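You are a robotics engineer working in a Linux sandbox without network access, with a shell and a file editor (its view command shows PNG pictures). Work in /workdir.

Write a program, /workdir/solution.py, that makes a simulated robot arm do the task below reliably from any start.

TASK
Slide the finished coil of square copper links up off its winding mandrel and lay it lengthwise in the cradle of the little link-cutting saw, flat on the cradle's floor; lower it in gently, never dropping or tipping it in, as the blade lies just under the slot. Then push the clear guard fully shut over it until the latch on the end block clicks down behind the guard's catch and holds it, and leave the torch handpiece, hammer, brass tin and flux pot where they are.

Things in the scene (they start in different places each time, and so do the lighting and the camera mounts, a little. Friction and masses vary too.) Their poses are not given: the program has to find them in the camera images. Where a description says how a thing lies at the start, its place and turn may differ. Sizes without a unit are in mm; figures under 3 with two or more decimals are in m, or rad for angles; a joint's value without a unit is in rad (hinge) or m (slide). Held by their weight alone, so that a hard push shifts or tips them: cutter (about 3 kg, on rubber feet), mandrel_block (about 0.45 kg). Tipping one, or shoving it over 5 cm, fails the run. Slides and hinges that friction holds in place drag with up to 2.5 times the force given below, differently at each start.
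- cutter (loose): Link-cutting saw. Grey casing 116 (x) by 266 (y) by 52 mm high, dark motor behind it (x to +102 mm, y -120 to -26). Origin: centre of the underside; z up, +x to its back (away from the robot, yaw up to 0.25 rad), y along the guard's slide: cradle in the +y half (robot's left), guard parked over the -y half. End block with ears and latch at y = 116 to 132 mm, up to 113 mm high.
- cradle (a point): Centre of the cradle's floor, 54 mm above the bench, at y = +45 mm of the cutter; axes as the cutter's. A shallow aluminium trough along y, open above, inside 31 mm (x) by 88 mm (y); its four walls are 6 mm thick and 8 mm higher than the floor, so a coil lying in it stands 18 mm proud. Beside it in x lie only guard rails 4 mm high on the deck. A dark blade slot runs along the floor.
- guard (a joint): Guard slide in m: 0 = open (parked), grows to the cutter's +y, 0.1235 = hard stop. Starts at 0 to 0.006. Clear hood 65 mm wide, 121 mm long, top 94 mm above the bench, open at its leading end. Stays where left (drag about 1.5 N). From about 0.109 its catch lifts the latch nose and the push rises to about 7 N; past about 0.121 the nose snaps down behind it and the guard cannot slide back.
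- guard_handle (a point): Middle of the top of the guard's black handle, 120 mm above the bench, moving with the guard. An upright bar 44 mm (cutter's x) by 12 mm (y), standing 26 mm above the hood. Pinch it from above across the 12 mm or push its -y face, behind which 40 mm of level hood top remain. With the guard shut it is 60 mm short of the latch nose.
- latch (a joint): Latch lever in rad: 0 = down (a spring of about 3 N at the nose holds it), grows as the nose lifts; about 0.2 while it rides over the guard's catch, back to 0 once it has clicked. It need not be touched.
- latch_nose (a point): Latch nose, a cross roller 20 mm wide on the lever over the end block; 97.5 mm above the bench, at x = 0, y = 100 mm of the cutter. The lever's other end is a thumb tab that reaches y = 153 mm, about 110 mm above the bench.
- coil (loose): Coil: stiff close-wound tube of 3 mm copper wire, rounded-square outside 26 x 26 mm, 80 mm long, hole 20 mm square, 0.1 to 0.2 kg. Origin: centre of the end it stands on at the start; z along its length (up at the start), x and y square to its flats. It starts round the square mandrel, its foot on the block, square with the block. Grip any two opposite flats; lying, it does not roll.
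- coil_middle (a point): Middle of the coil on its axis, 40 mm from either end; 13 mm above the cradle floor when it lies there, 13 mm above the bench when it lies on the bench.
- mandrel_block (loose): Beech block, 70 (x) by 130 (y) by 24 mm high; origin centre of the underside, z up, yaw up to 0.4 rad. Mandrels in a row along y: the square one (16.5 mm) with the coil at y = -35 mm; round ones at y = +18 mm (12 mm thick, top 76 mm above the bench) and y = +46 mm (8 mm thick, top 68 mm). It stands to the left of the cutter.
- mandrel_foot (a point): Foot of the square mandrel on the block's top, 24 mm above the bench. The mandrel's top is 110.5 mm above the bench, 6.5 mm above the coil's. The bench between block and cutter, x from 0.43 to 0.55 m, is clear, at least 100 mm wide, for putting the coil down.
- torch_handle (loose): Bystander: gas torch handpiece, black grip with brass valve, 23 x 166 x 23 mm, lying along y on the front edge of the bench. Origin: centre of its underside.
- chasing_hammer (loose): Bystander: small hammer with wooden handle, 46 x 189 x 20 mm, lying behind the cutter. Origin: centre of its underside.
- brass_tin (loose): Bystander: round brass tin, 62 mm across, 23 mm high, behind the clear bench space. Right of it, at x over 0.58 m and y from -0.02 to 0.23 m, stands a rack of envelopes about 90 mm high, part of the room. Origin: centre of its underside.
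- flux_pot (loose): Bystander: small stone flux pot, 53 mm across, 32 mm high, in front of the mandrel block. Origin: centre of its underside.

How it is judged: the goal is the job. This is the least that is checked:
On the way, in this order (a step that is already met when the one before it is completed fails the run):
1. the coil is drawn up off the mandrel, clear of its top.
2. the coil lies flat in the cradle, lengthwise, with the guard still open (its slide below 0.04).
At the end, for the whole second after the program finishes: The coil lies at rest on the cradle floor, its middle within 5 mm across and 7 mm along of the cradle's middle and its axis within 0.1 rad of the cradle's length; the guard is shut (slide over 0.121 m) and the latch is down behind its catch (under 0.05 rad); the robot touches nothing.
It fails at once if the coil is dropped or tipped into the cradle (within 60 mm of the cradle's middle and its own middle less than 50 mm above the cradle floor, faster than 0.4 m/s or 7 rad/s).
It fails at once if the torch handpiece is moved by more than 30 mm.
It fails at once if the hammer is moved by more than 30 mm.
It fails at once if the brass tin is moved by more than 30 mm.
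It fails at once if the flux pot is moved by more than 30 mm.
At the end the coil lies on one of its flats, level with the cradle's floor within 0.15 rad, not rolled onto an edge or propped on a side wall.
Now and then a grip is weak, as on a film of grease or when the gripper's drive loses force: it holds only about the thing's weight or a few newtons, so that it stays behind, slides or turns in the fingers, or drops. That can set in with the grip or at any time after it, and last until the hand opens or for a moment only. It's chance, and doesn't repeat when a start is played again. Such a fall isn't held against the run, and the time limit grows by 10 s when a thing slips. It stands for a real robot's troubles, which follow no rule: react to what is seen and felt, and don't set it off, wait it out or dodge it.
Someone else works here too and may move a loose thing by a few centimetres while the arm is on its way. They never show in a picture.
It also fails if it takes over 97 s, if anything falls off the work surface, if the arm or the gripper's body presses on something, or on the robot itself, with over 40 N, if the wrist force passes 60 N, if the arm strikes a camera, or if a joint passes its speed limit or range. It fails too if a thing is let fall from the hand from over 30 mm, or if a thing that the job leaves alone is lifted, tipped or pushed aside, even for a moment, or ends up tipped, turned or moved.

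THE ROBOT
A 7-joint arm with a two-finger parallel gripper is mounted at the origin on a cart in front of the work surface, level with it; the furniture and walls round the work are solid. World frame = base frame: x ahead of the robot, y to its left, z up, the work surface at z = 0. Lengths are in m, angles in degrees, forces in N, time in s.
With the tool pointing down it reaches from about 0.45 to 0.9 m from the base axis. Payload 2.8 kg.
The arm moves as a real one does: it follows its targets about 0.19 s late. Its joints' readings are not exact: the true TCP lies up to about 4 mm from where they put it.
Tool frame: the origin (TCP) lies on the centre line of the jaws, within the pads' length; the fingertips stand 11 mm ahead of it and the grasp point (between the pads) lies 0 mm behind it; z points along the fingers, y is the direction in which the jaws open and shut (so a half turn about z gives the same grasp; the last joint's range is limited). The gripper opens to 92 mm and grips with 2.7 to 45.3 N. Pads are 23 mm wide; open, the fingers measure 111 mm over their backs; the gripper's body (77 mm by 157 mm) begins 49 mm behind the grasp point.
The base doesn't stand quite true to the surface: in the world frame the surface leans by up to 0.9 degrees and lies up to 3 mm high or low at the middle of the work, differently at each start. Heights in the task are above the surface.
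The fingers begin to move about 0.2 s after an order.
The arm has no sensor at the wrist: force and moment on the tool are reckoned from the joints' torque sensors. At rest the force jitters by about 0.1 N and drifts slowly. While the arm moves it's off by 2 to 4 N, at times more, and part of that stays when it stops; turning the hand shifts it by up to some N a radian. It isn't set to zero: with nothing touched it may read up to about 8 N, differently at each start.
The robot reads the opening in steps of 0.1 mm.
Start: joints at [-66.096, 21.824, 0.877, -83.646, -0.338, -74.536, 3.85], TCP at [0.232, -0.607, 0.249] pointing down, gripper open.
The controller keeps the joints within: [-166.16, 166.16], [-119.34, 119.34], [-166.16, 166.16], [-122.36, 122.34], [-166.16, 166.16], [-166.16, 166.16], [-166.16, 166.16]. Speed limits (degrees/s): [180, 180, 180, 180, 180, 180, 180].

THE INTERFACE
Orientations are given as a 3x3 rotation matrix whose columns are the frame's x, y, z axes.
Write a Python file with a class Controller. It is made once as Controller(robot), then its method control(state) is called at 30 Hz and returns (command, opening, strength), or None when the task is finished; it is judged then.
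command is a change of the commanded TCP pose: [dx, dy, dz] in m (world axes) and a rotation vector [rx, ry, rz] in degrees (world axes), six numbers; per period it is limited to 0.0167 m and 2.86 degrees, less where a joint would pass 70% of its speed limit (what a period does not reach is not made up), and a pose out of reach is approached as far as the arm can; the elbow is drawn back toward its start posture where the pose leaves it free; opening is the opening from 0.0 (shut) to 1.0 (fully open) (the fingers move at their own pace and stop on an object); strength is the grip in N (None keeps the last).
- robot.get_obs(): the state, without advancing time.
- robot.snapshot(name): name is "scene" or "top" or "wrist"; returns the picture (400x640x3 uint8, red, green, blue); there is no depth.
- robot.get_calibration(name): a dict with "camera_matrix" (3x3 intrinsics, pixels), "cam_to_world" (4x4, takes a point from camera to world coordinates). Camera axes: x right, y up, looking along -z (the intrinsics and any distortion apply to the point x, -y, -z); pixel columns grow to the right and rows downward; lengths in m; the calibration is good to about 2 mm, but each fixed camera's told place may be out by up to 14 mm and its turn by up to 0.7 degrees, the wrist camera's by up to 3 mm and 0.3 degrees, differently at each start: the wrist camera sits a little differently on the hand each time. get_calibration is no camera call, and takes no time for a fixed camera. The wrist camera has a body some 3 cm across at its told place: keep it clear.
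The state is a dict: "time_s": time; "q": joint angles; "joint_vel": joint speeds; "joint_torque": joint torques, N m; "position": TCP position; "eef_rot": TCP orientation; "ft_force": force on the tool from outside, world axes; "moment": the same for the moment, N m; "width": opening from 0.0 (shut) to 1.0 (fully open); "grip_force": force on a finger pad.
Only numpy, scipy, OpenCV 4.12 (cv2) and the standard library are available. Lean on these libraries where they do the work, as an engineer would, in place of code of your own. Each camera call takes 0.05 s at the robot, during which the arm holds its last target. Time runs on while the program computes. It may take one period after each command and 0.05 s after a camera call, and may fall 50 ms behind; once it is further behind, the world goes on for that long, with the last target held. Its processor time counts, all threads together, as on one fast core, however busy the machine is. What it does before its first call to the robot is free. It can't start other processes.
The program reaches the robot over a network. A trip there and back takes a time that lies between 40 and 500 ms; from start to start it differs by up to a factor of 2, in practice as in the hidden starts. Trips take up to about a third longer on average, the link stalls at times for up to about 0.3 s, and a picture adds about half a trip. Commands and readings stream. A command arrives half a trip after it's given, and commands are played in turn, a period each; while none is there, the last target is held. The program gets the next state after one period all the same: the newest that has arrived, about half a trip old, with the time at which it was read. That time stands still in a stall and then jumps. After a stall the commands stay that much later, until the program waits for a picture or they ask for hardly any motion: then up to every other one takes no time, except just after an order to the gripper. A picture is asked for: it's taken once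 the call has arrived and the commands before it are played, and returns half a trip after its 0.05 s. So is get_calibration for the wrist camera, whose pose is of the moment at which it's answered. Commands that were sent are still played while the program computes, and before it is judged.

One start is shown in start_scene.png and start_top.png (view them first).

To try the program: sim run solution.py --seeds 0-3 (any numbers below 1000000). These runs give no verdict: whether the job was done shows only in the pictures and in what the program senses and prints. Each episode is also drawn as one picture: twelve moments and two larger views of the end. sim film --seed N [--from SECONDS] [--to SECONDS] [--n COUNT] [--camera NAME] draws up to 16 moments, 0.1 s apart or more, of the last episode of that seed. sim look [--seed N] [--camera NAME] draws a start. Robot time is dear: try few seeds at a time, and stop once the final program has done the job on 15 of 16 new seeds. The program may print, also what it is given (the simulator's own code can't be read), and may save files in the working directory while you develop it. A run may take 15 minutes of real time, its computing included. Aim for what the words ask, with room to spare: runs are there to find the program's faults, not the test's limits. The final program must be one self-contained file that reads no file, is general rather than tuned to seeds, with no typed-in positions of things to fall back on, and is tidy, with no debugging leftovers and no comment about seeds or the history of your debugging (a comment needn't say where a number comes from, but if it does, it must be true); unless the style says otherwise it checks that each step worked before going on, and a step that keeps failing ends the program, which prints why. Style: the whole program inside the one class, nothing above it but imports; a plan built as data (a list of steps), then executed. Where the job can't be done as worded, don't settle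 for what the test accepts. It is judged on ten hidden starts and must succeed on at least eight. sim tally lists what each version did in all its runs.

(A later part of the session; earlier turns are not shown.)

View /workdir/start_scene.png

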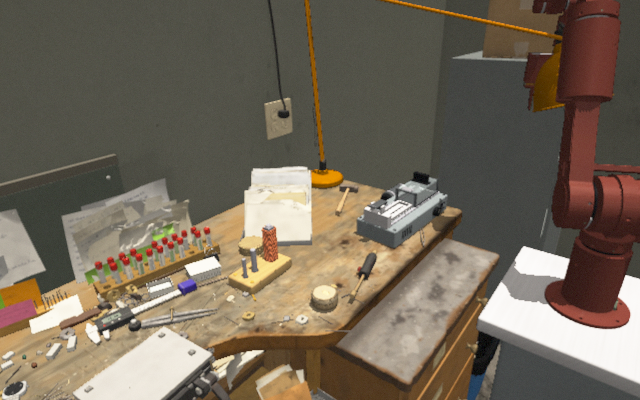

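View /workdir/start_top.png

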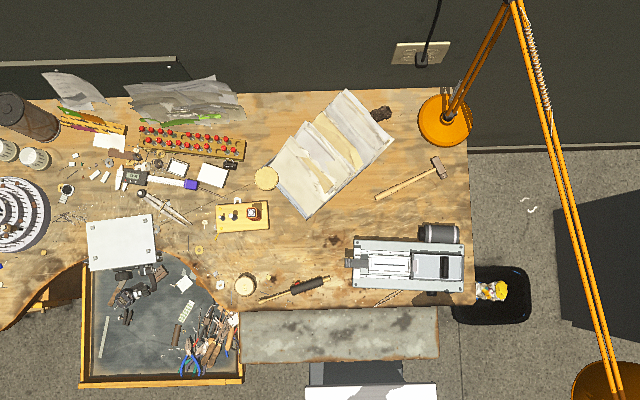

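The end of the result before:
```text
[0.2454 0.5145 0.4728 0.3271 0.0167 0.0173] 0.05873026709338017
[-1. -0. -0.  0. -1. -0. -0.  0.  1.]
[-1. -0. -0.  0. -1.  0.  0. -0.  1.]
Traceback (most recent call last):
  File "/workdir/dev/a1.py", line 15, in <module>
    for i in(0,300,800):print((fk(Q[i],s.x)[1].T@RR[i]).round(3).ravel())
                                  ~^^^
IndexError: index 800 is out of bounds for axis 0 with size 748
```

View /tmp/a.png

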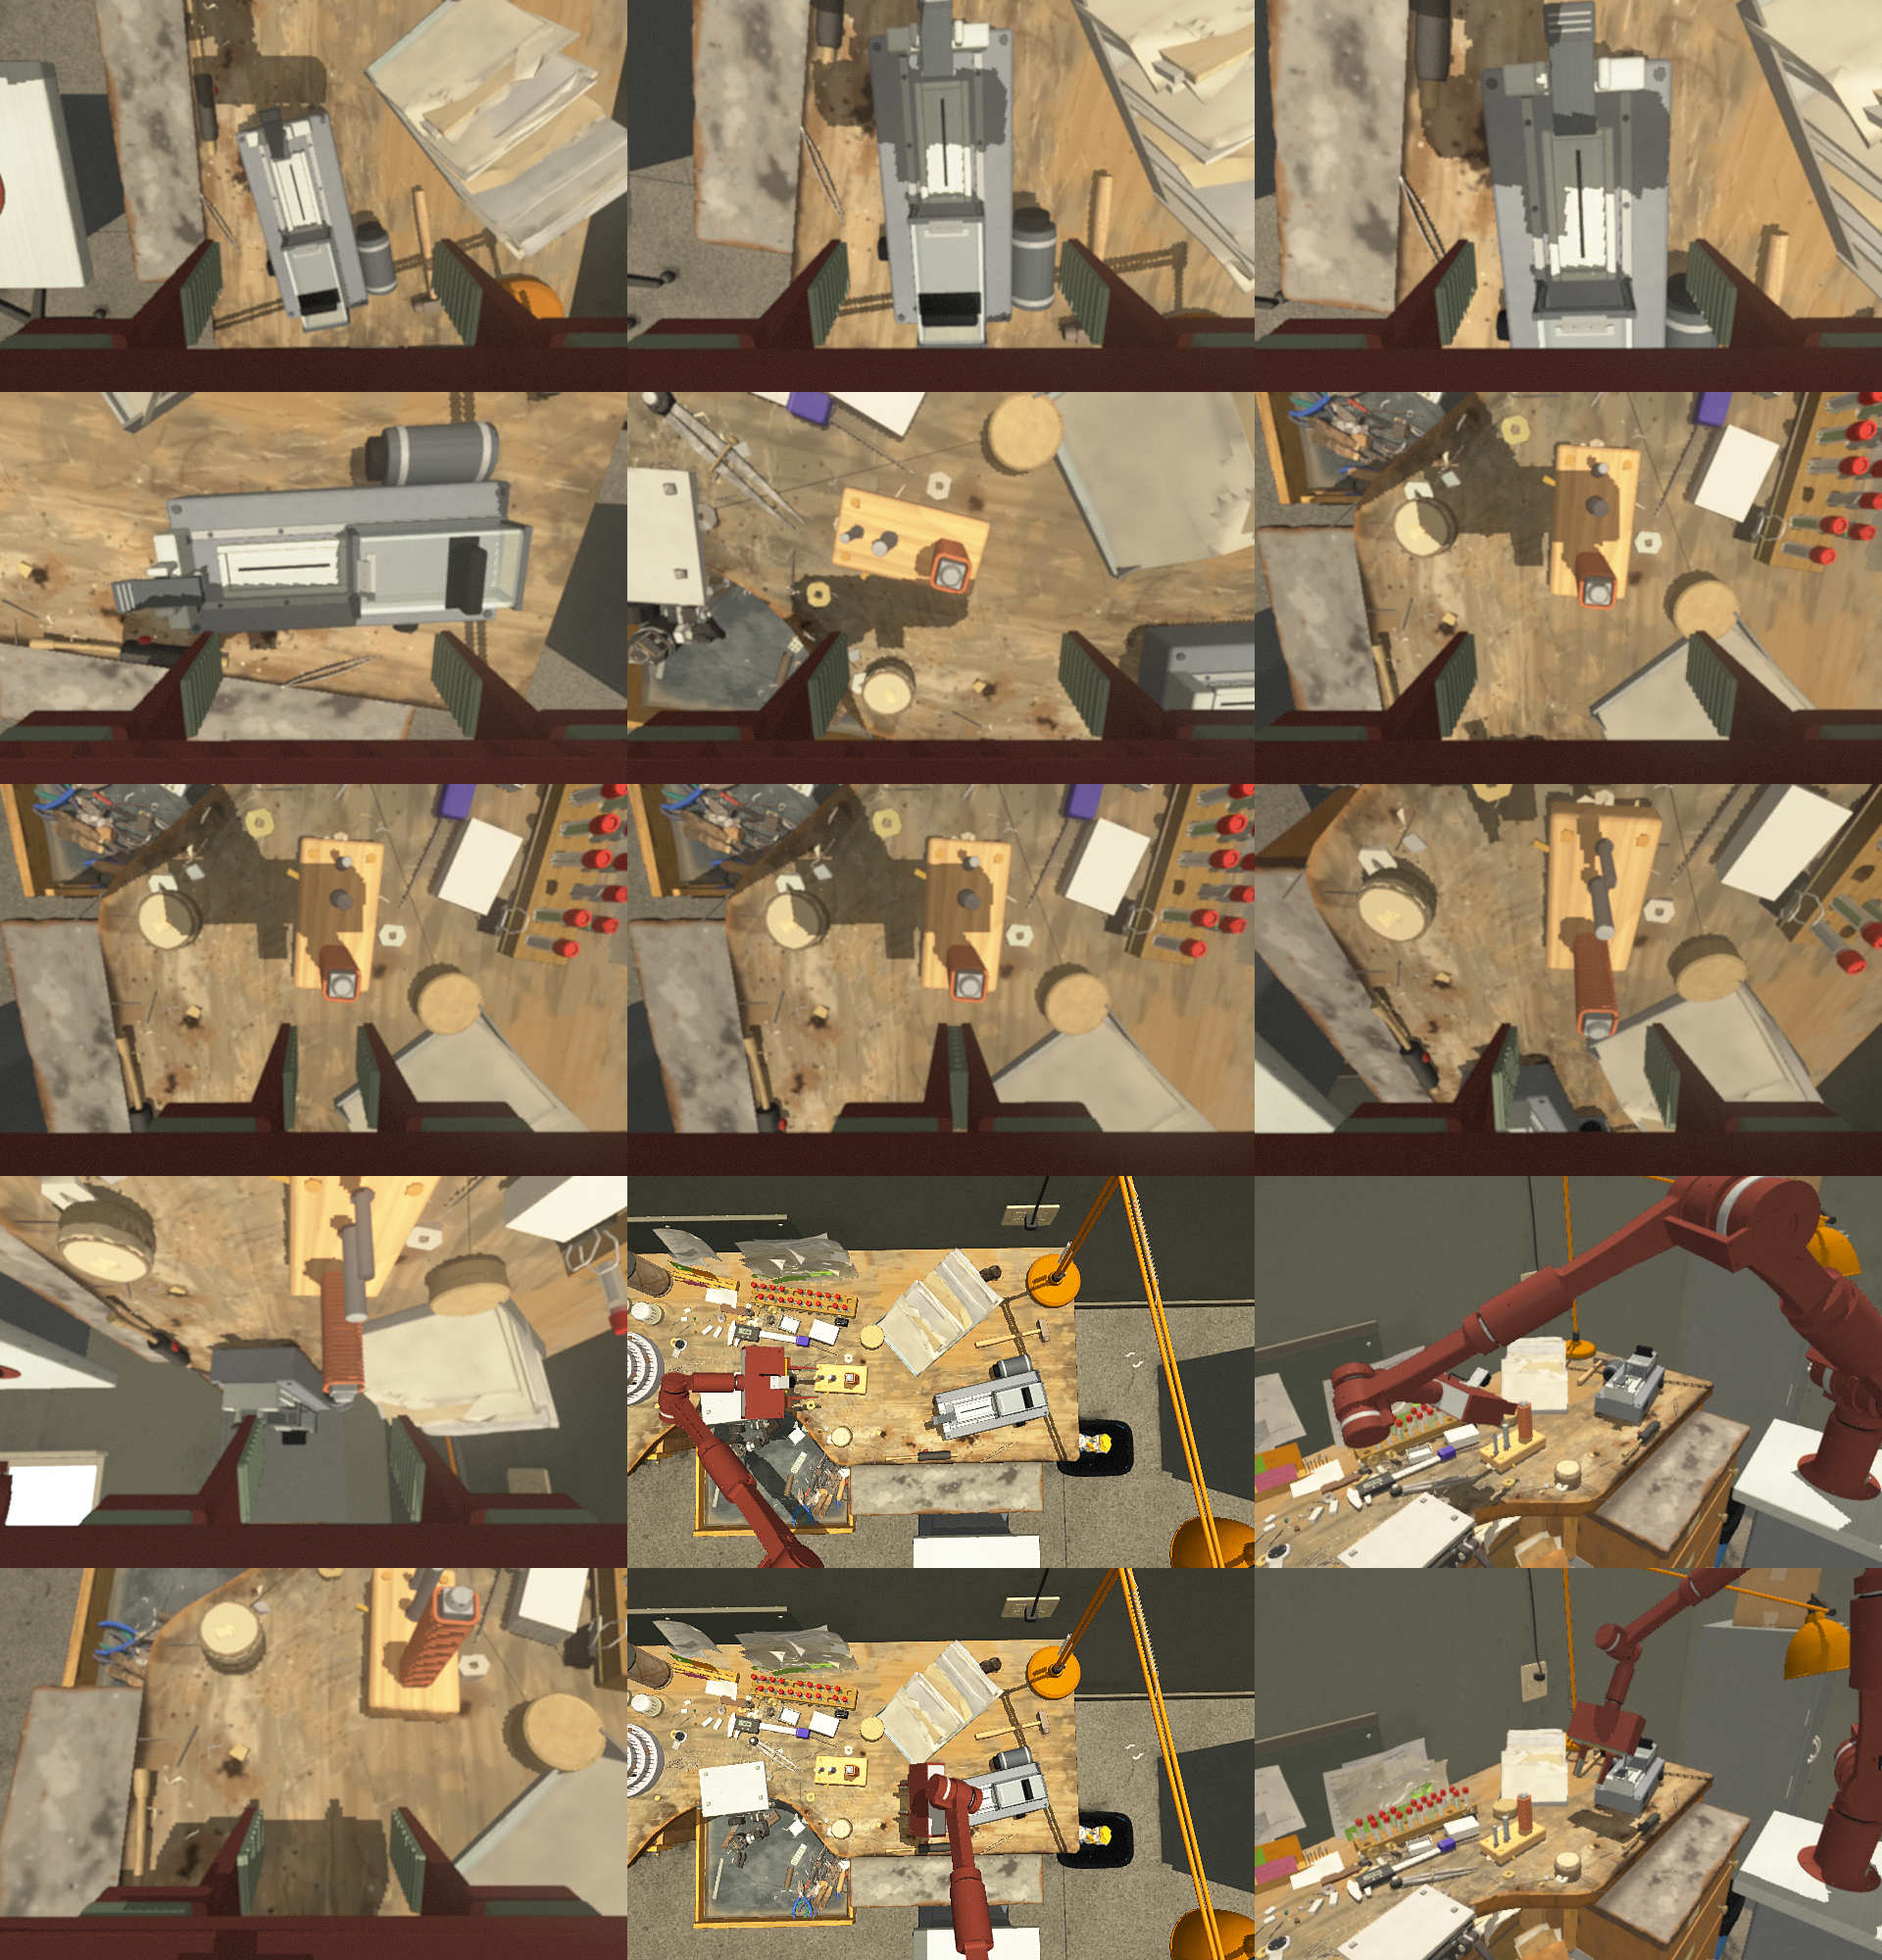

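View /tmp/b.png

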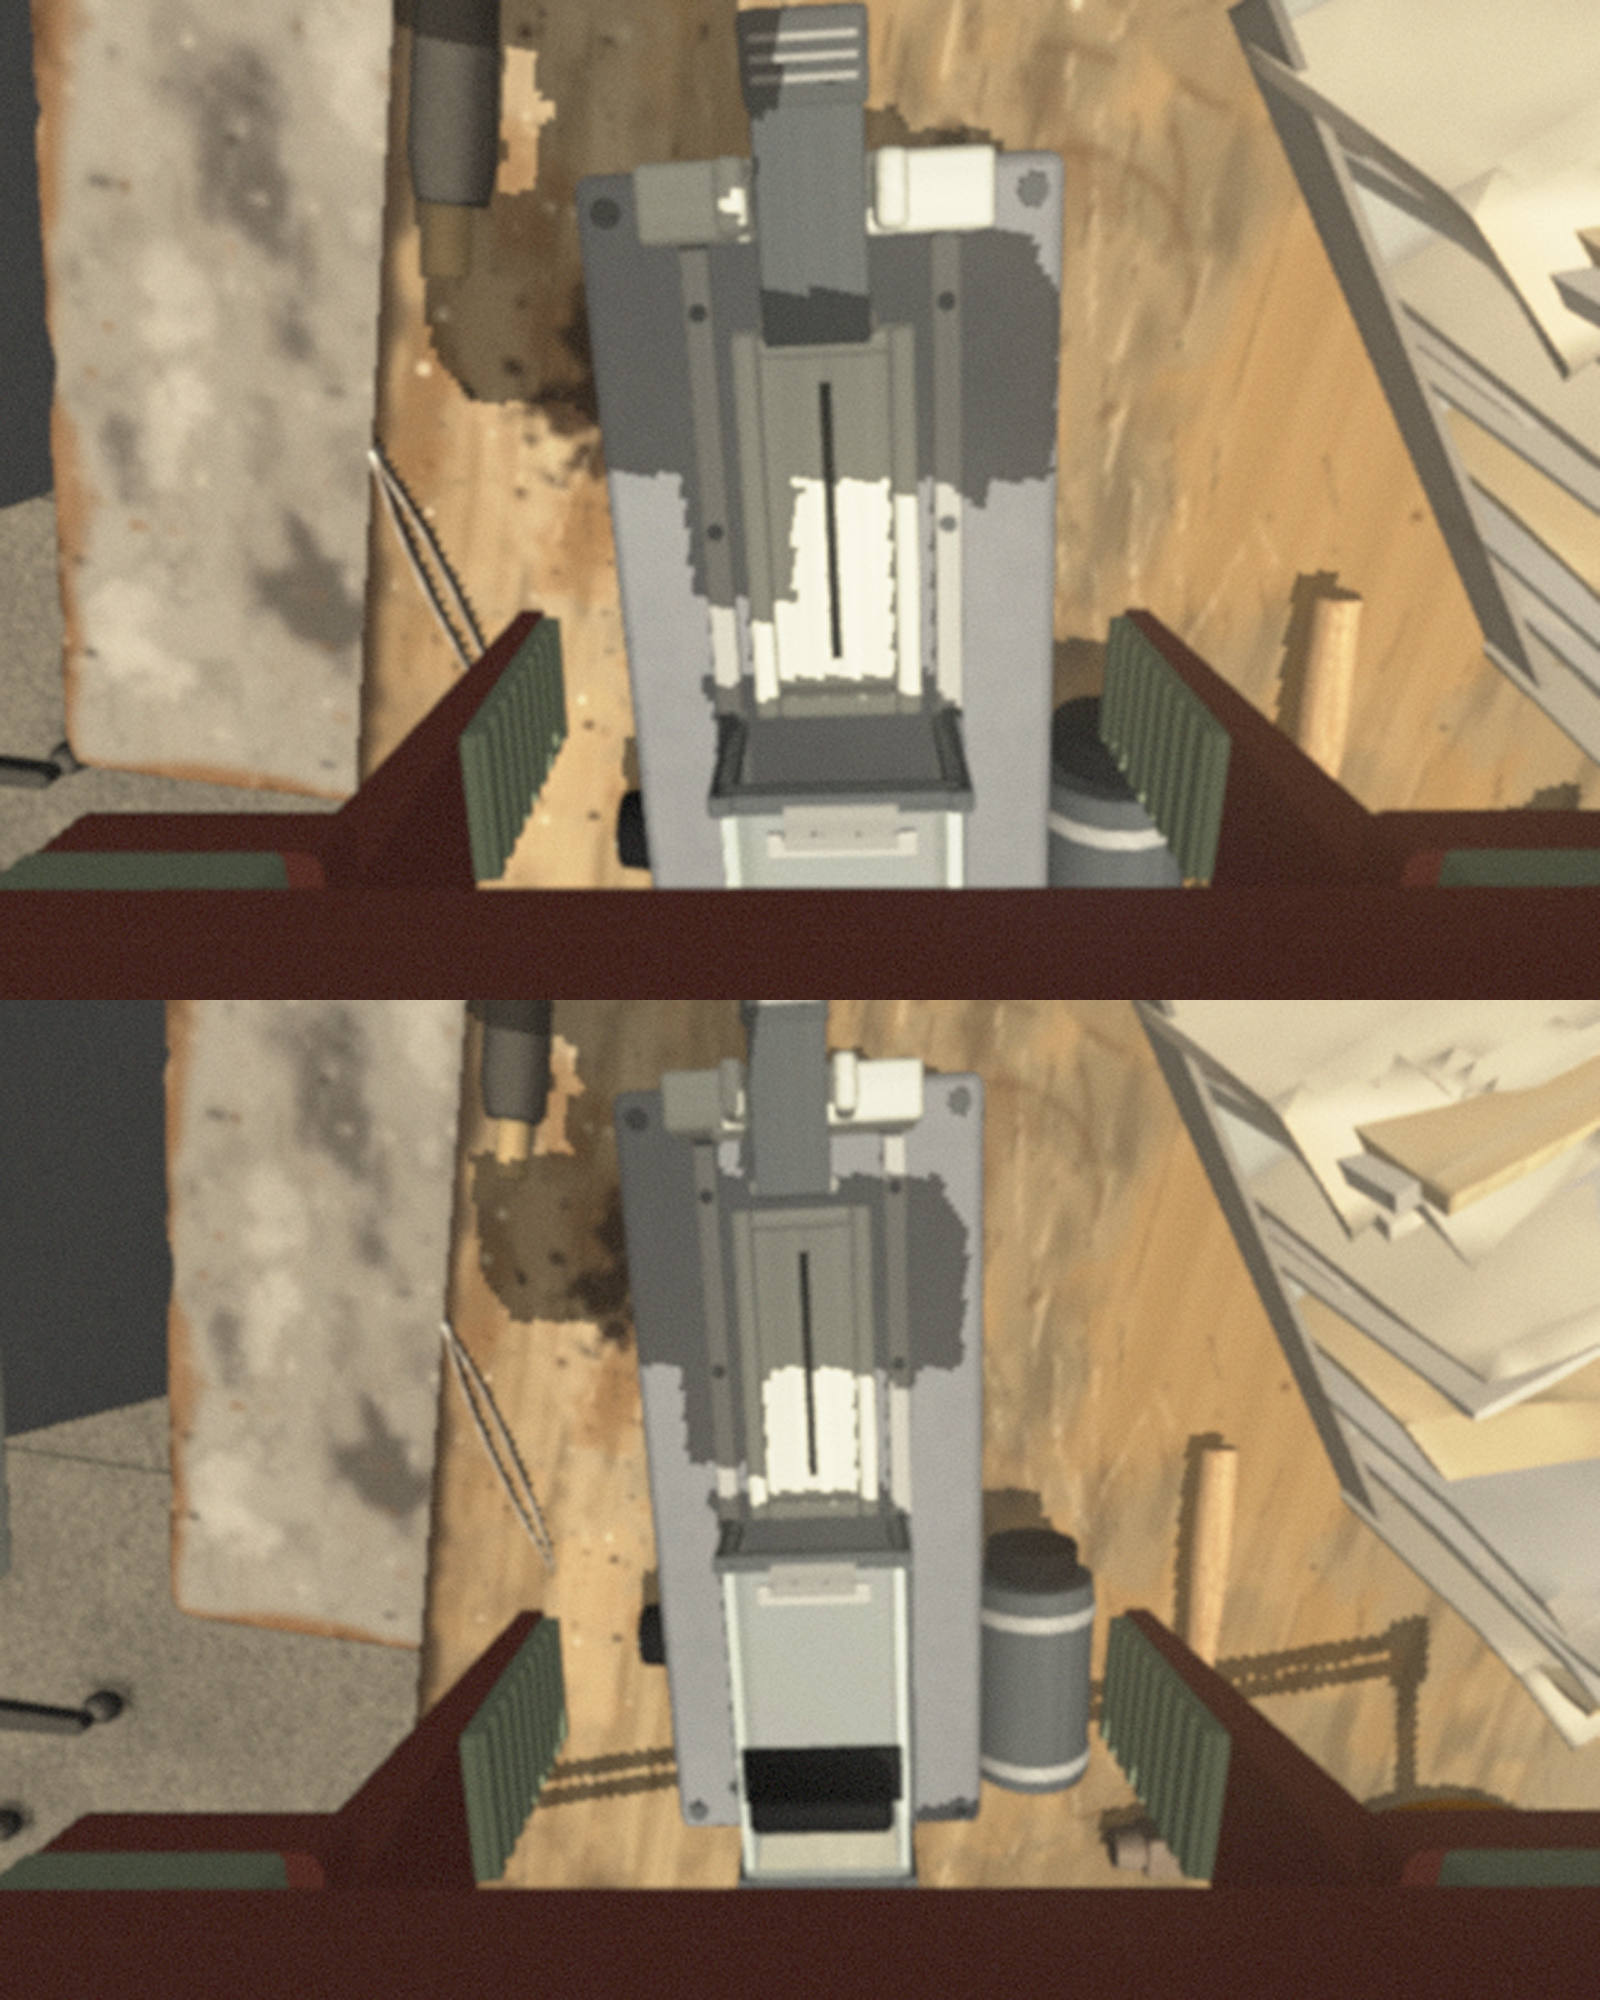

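```bash
cd /workdir; sed -i 's/(0,300,800)/(0,300,700)/; s/p=p+R@\[L\[4\],0,L\[1\]\]/p=p+R@[L[4],L[6],L[1]]/; s/p=p+R@\[L\[5\],0,L\[2\]\]/p=p+R@[L[5],L[7],L[2]]/; s/\[.3,.45,.5,.3,0,0\]/[.3,.45,.5,.3,0,0,0,0,0,0,0,0,0]/' dev/a1.py
python3 - <<'E'
s=open('/workdir/dev/a1.py').read()
s=s.replace("R=R@r('z',q[2])@r('y',-q[3]);","R=R@r('z',q[2]);p=p+R@[L[8],0,0];R=R@r('y',-q[3]);").replace("R=R@r('z',q[4])@r('y',-q[5])@r('z',q[6]);p=p+R@[0,0,L[3]]","R=R@r('z',q[4]);p=p+R@[L[9],L[10],0];R=R@r('y',-q[5])@r('z',q[6]);p=p+R@[0,0,L[3]]+r('z',q[0])@[L[11],0,0]")
open('/workdir/dev/a1.py','w').write(s)
E
python3 -m dev.a1
```

```text
[ 0.2105  0.4877  0.4838  0.2844 -0.     -0.      0.0671 -0.0679  0.      0.     -0.04    0.      0.    ] 8.133765536100235e-09
[-1. -0. -0.  0. -1. -0. -0.  0.  1.]
[-1. -0. -0.  0. -1.  0.  0. -0.  1.]
[-1. -0. -0. -0. -1. -0. -0.  0.  1.]
250 10.12 [477.5 -22.5 200. ] [ 1.84 -6.94 20.71] [-5.6  6.6 -0.4]
252 10.19 [475. -15. 180.] [  4.34 -14.53  40.71] [-5.2  6.6 -0.6]
254 10.27 [472.5  -7.5 160. ] [  6.9  -22.11  60.63] [-5.3  6.4 -0.7]
256 10.32 [470.7  -2.  145.4] [  9.75 -27.68  74.81] [-5.4  6.3  0.8]
258 10.39 [470.   0. 140.] [ 11.54 -29.21  75.63] [-5.   6.4  0.3]
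260 10.46 [470.   0. 140.] [ 10.48 -27.98  66.21] [-4.   7.2  0.5]
262 10.53 [470.   0. 140.] [  7.03 -22.45  50.26] [-5.9  7.4 -1.3]
264 10.58 [470.   0. 140.] [  5.85 -18.64  40.29] [-4.4  6.5 -1.2]
266 10.67 [470.   0. 140.] [ 3.15 -9.49 20.81] [-4.9  6.8 -1.5]
268 10.7 [470.   0. 140.] [ 2.31 -6.3  15.83] [-5.2  7.  -2. ]
270 10.79 [470.   0. 140.] [ 1.23 -2.61  7.59] [-4.5  6.4 -0.3]
272 10.86 [470.   0. 140.] [ 0.92 -0.8   4.77] [-4.   8.1 -0.4]
274 10.92 [470.   0. 140.] [ 0.7  -0.33  3.32] [-4.4  6.8 -1.1]
276 10.99 [470.   0. 140.] [ 0.52 -0.3   2.58] [-4.   7.2 -0.9]
278 11.05 [470.   0. 140.] [ 0.43 -0.31  2.2 ] [-4.1  7.4 -0.9]
280 11.12 [470.  -0. 140.] [ 0.32 -0.43  1.89] [-4.2  7.3 -1.1]
282 11.64 [470.   -0.2 140.4] [-0.73 -0.28  0.49] [-3.9  6.5 -0.9]
284 11.7 [470.   -0.5 141. ] [-0.77  0.04 -0.18] [-4.1  6.3 -0.9]
286 11.77 [470.  -1. 142.] [-0.73  0.53 -1.1 ] [-4.   6.5 -0.9]
288 11.84 [470.   -1.6 143.3] [-0.82  1.17 -2.47] [-4.2  6.  -0.8]
290 11.9 [470.   -2.4 144.8] [-0.88  1.91 -4.01] [-4.2  6.4 -1.1]
292 11.98 [470.   -3.3 146.7] [-0.56  2.72 -5.52] [-4.3  6.3 -0.8]
294 12.02 [470.   -4.4 148.8] [-0.39  3.61 -7.19] [-4.1  6.  -1. ]
296 12.11 [470.   -5.6 151.1] [-0.3   4.31 -8.66] [-4.6  6.2 -0.9]
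298 12.17 [470.   -6.8 153.7] [ -0.25   5.14 -10.51] [-4.2  6.8 -1.5]
300 12.24 [470.   -8.2 156.4] [ -0.27   5.79 -12.15] [-4.7  7.5 -0.6]
302 12.3 [470.   -9.6 159.2] [ -0.38   6.49 -14.01] [-4.4  7.2  0.4]
304 12.38 [470.  -11.1 162.2] [ -0.4    6.95 -15.09] [-4.8  7.1 -1.3]
306 12.44 [470.  -12.7 165.3] [ -0.37   7.4  -16.07] [-4.5  6.8  0.3]
308 12.5 [470.  -14.2 168.4] [ -0.36   7.92 -17.18] [-3.8  7.9 -0.2]
310 12.55 [470.  -15.8 171.6] [ -0.35   8.56 -18.42] [-3.   7.1 -0.7]
312 12.61 [470.  -17.3 174.7] [ -0.32   8.98 -19.23] [-3.3  8.2 -0.4]
314 12.7 [470.  -18.9 177.8] [ -0.33   8.56 -18.44] [-2.9  7.7 -0.8]
316 12.77 [470.  -20.4 180.8] [ -0.3    8.59 -18.47] [-3.1  7.5 -1.1]
318 12.83 [470.  -21.8 183.6] [ -0.3    8.5  -18.32] [-0.3  6.7 -1.1]
320 12.9 [470.  -23.2 186.3] [ -0.29   8.32 -17.97] [-0.3  7.7 -1.6]
322 12.96 [470.  -24.4 188.9] [ -0.28   8.24 -17.77] [-0.4  7.2 -0.8]
324 13.03 [470.  -25.6 191.2] [ -0.26   7.72 -16.66] [-0.4  6.5 -0.3]
326 13.11 [470.  -26.7 193.3] [ -0.26   7.03 -15.36] [-0.2  6.5 -1.2]
328 13.16 [470.  -27.6 195.2] [ -0.23   6.87 -15.  ] [-0.9  5.9 -1. ]
[[511.      20.65     1.0001   0.    ]
 [512.      20.6833   0.9893   0.    ]
 [513.      20.7333   0.9055   0.    ]
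 [514.      20.7667   0.8264   0.    ]
 [515.      20.8      0.7412   0.    ]
 [516.      20.8333   0.6512   0.    ]
 [517.      20.8667   0.5582   0.    ]
 [518.      20.9      0.4667   0.    ]
 [519.      20.925    0.3969   0.    ]
 [520.      20.9667   0.3287   0.    ]
 [521.      21.       0.3039   0.    ]
 [522.      21.025    0.2946   0.    ]
 [523.      21.0667   0.2853   0.    ]
 [553.      22.5167   0.2807   0.    ]
 [554.      22.55     0.2605   0.    ]
 [555.      22.5833   0.2031   0.    ]
 [556.      22.6083   0.1473   0.    ]
 [557.      22.65     0.0636   0.    ]
 [558.      22.6833   0.031    0.    ]
 [559.      22.7167   0.0155   0.    ]
 [560.      22.75     0.0078   0.    ]
 [589.      24.1667   0.0047   0.    ]
 [590.      24.2      0.0155   0.    ]
 [591.      24.225    0.0512   0.    ]
 [592.      24.2667   0.138    0.    ]
 [593.      24.3083   0.2419   0.    ]
 [594.      24.325    0.2869   0.    ]
 [595.      24.3583   0.3768   0.    ]
 [596.      24.4083   0.5086   0.    ]
 [597.      24.4417   0.5535   0.    ]
 [598.      24.4667   0.5737   0.    ]
 [599.      24.4917   0.5846   0.    ]
 [600.      24.525    0.5923   0.    ]]
```

View /tmp/a.png

View /tmp/b.png

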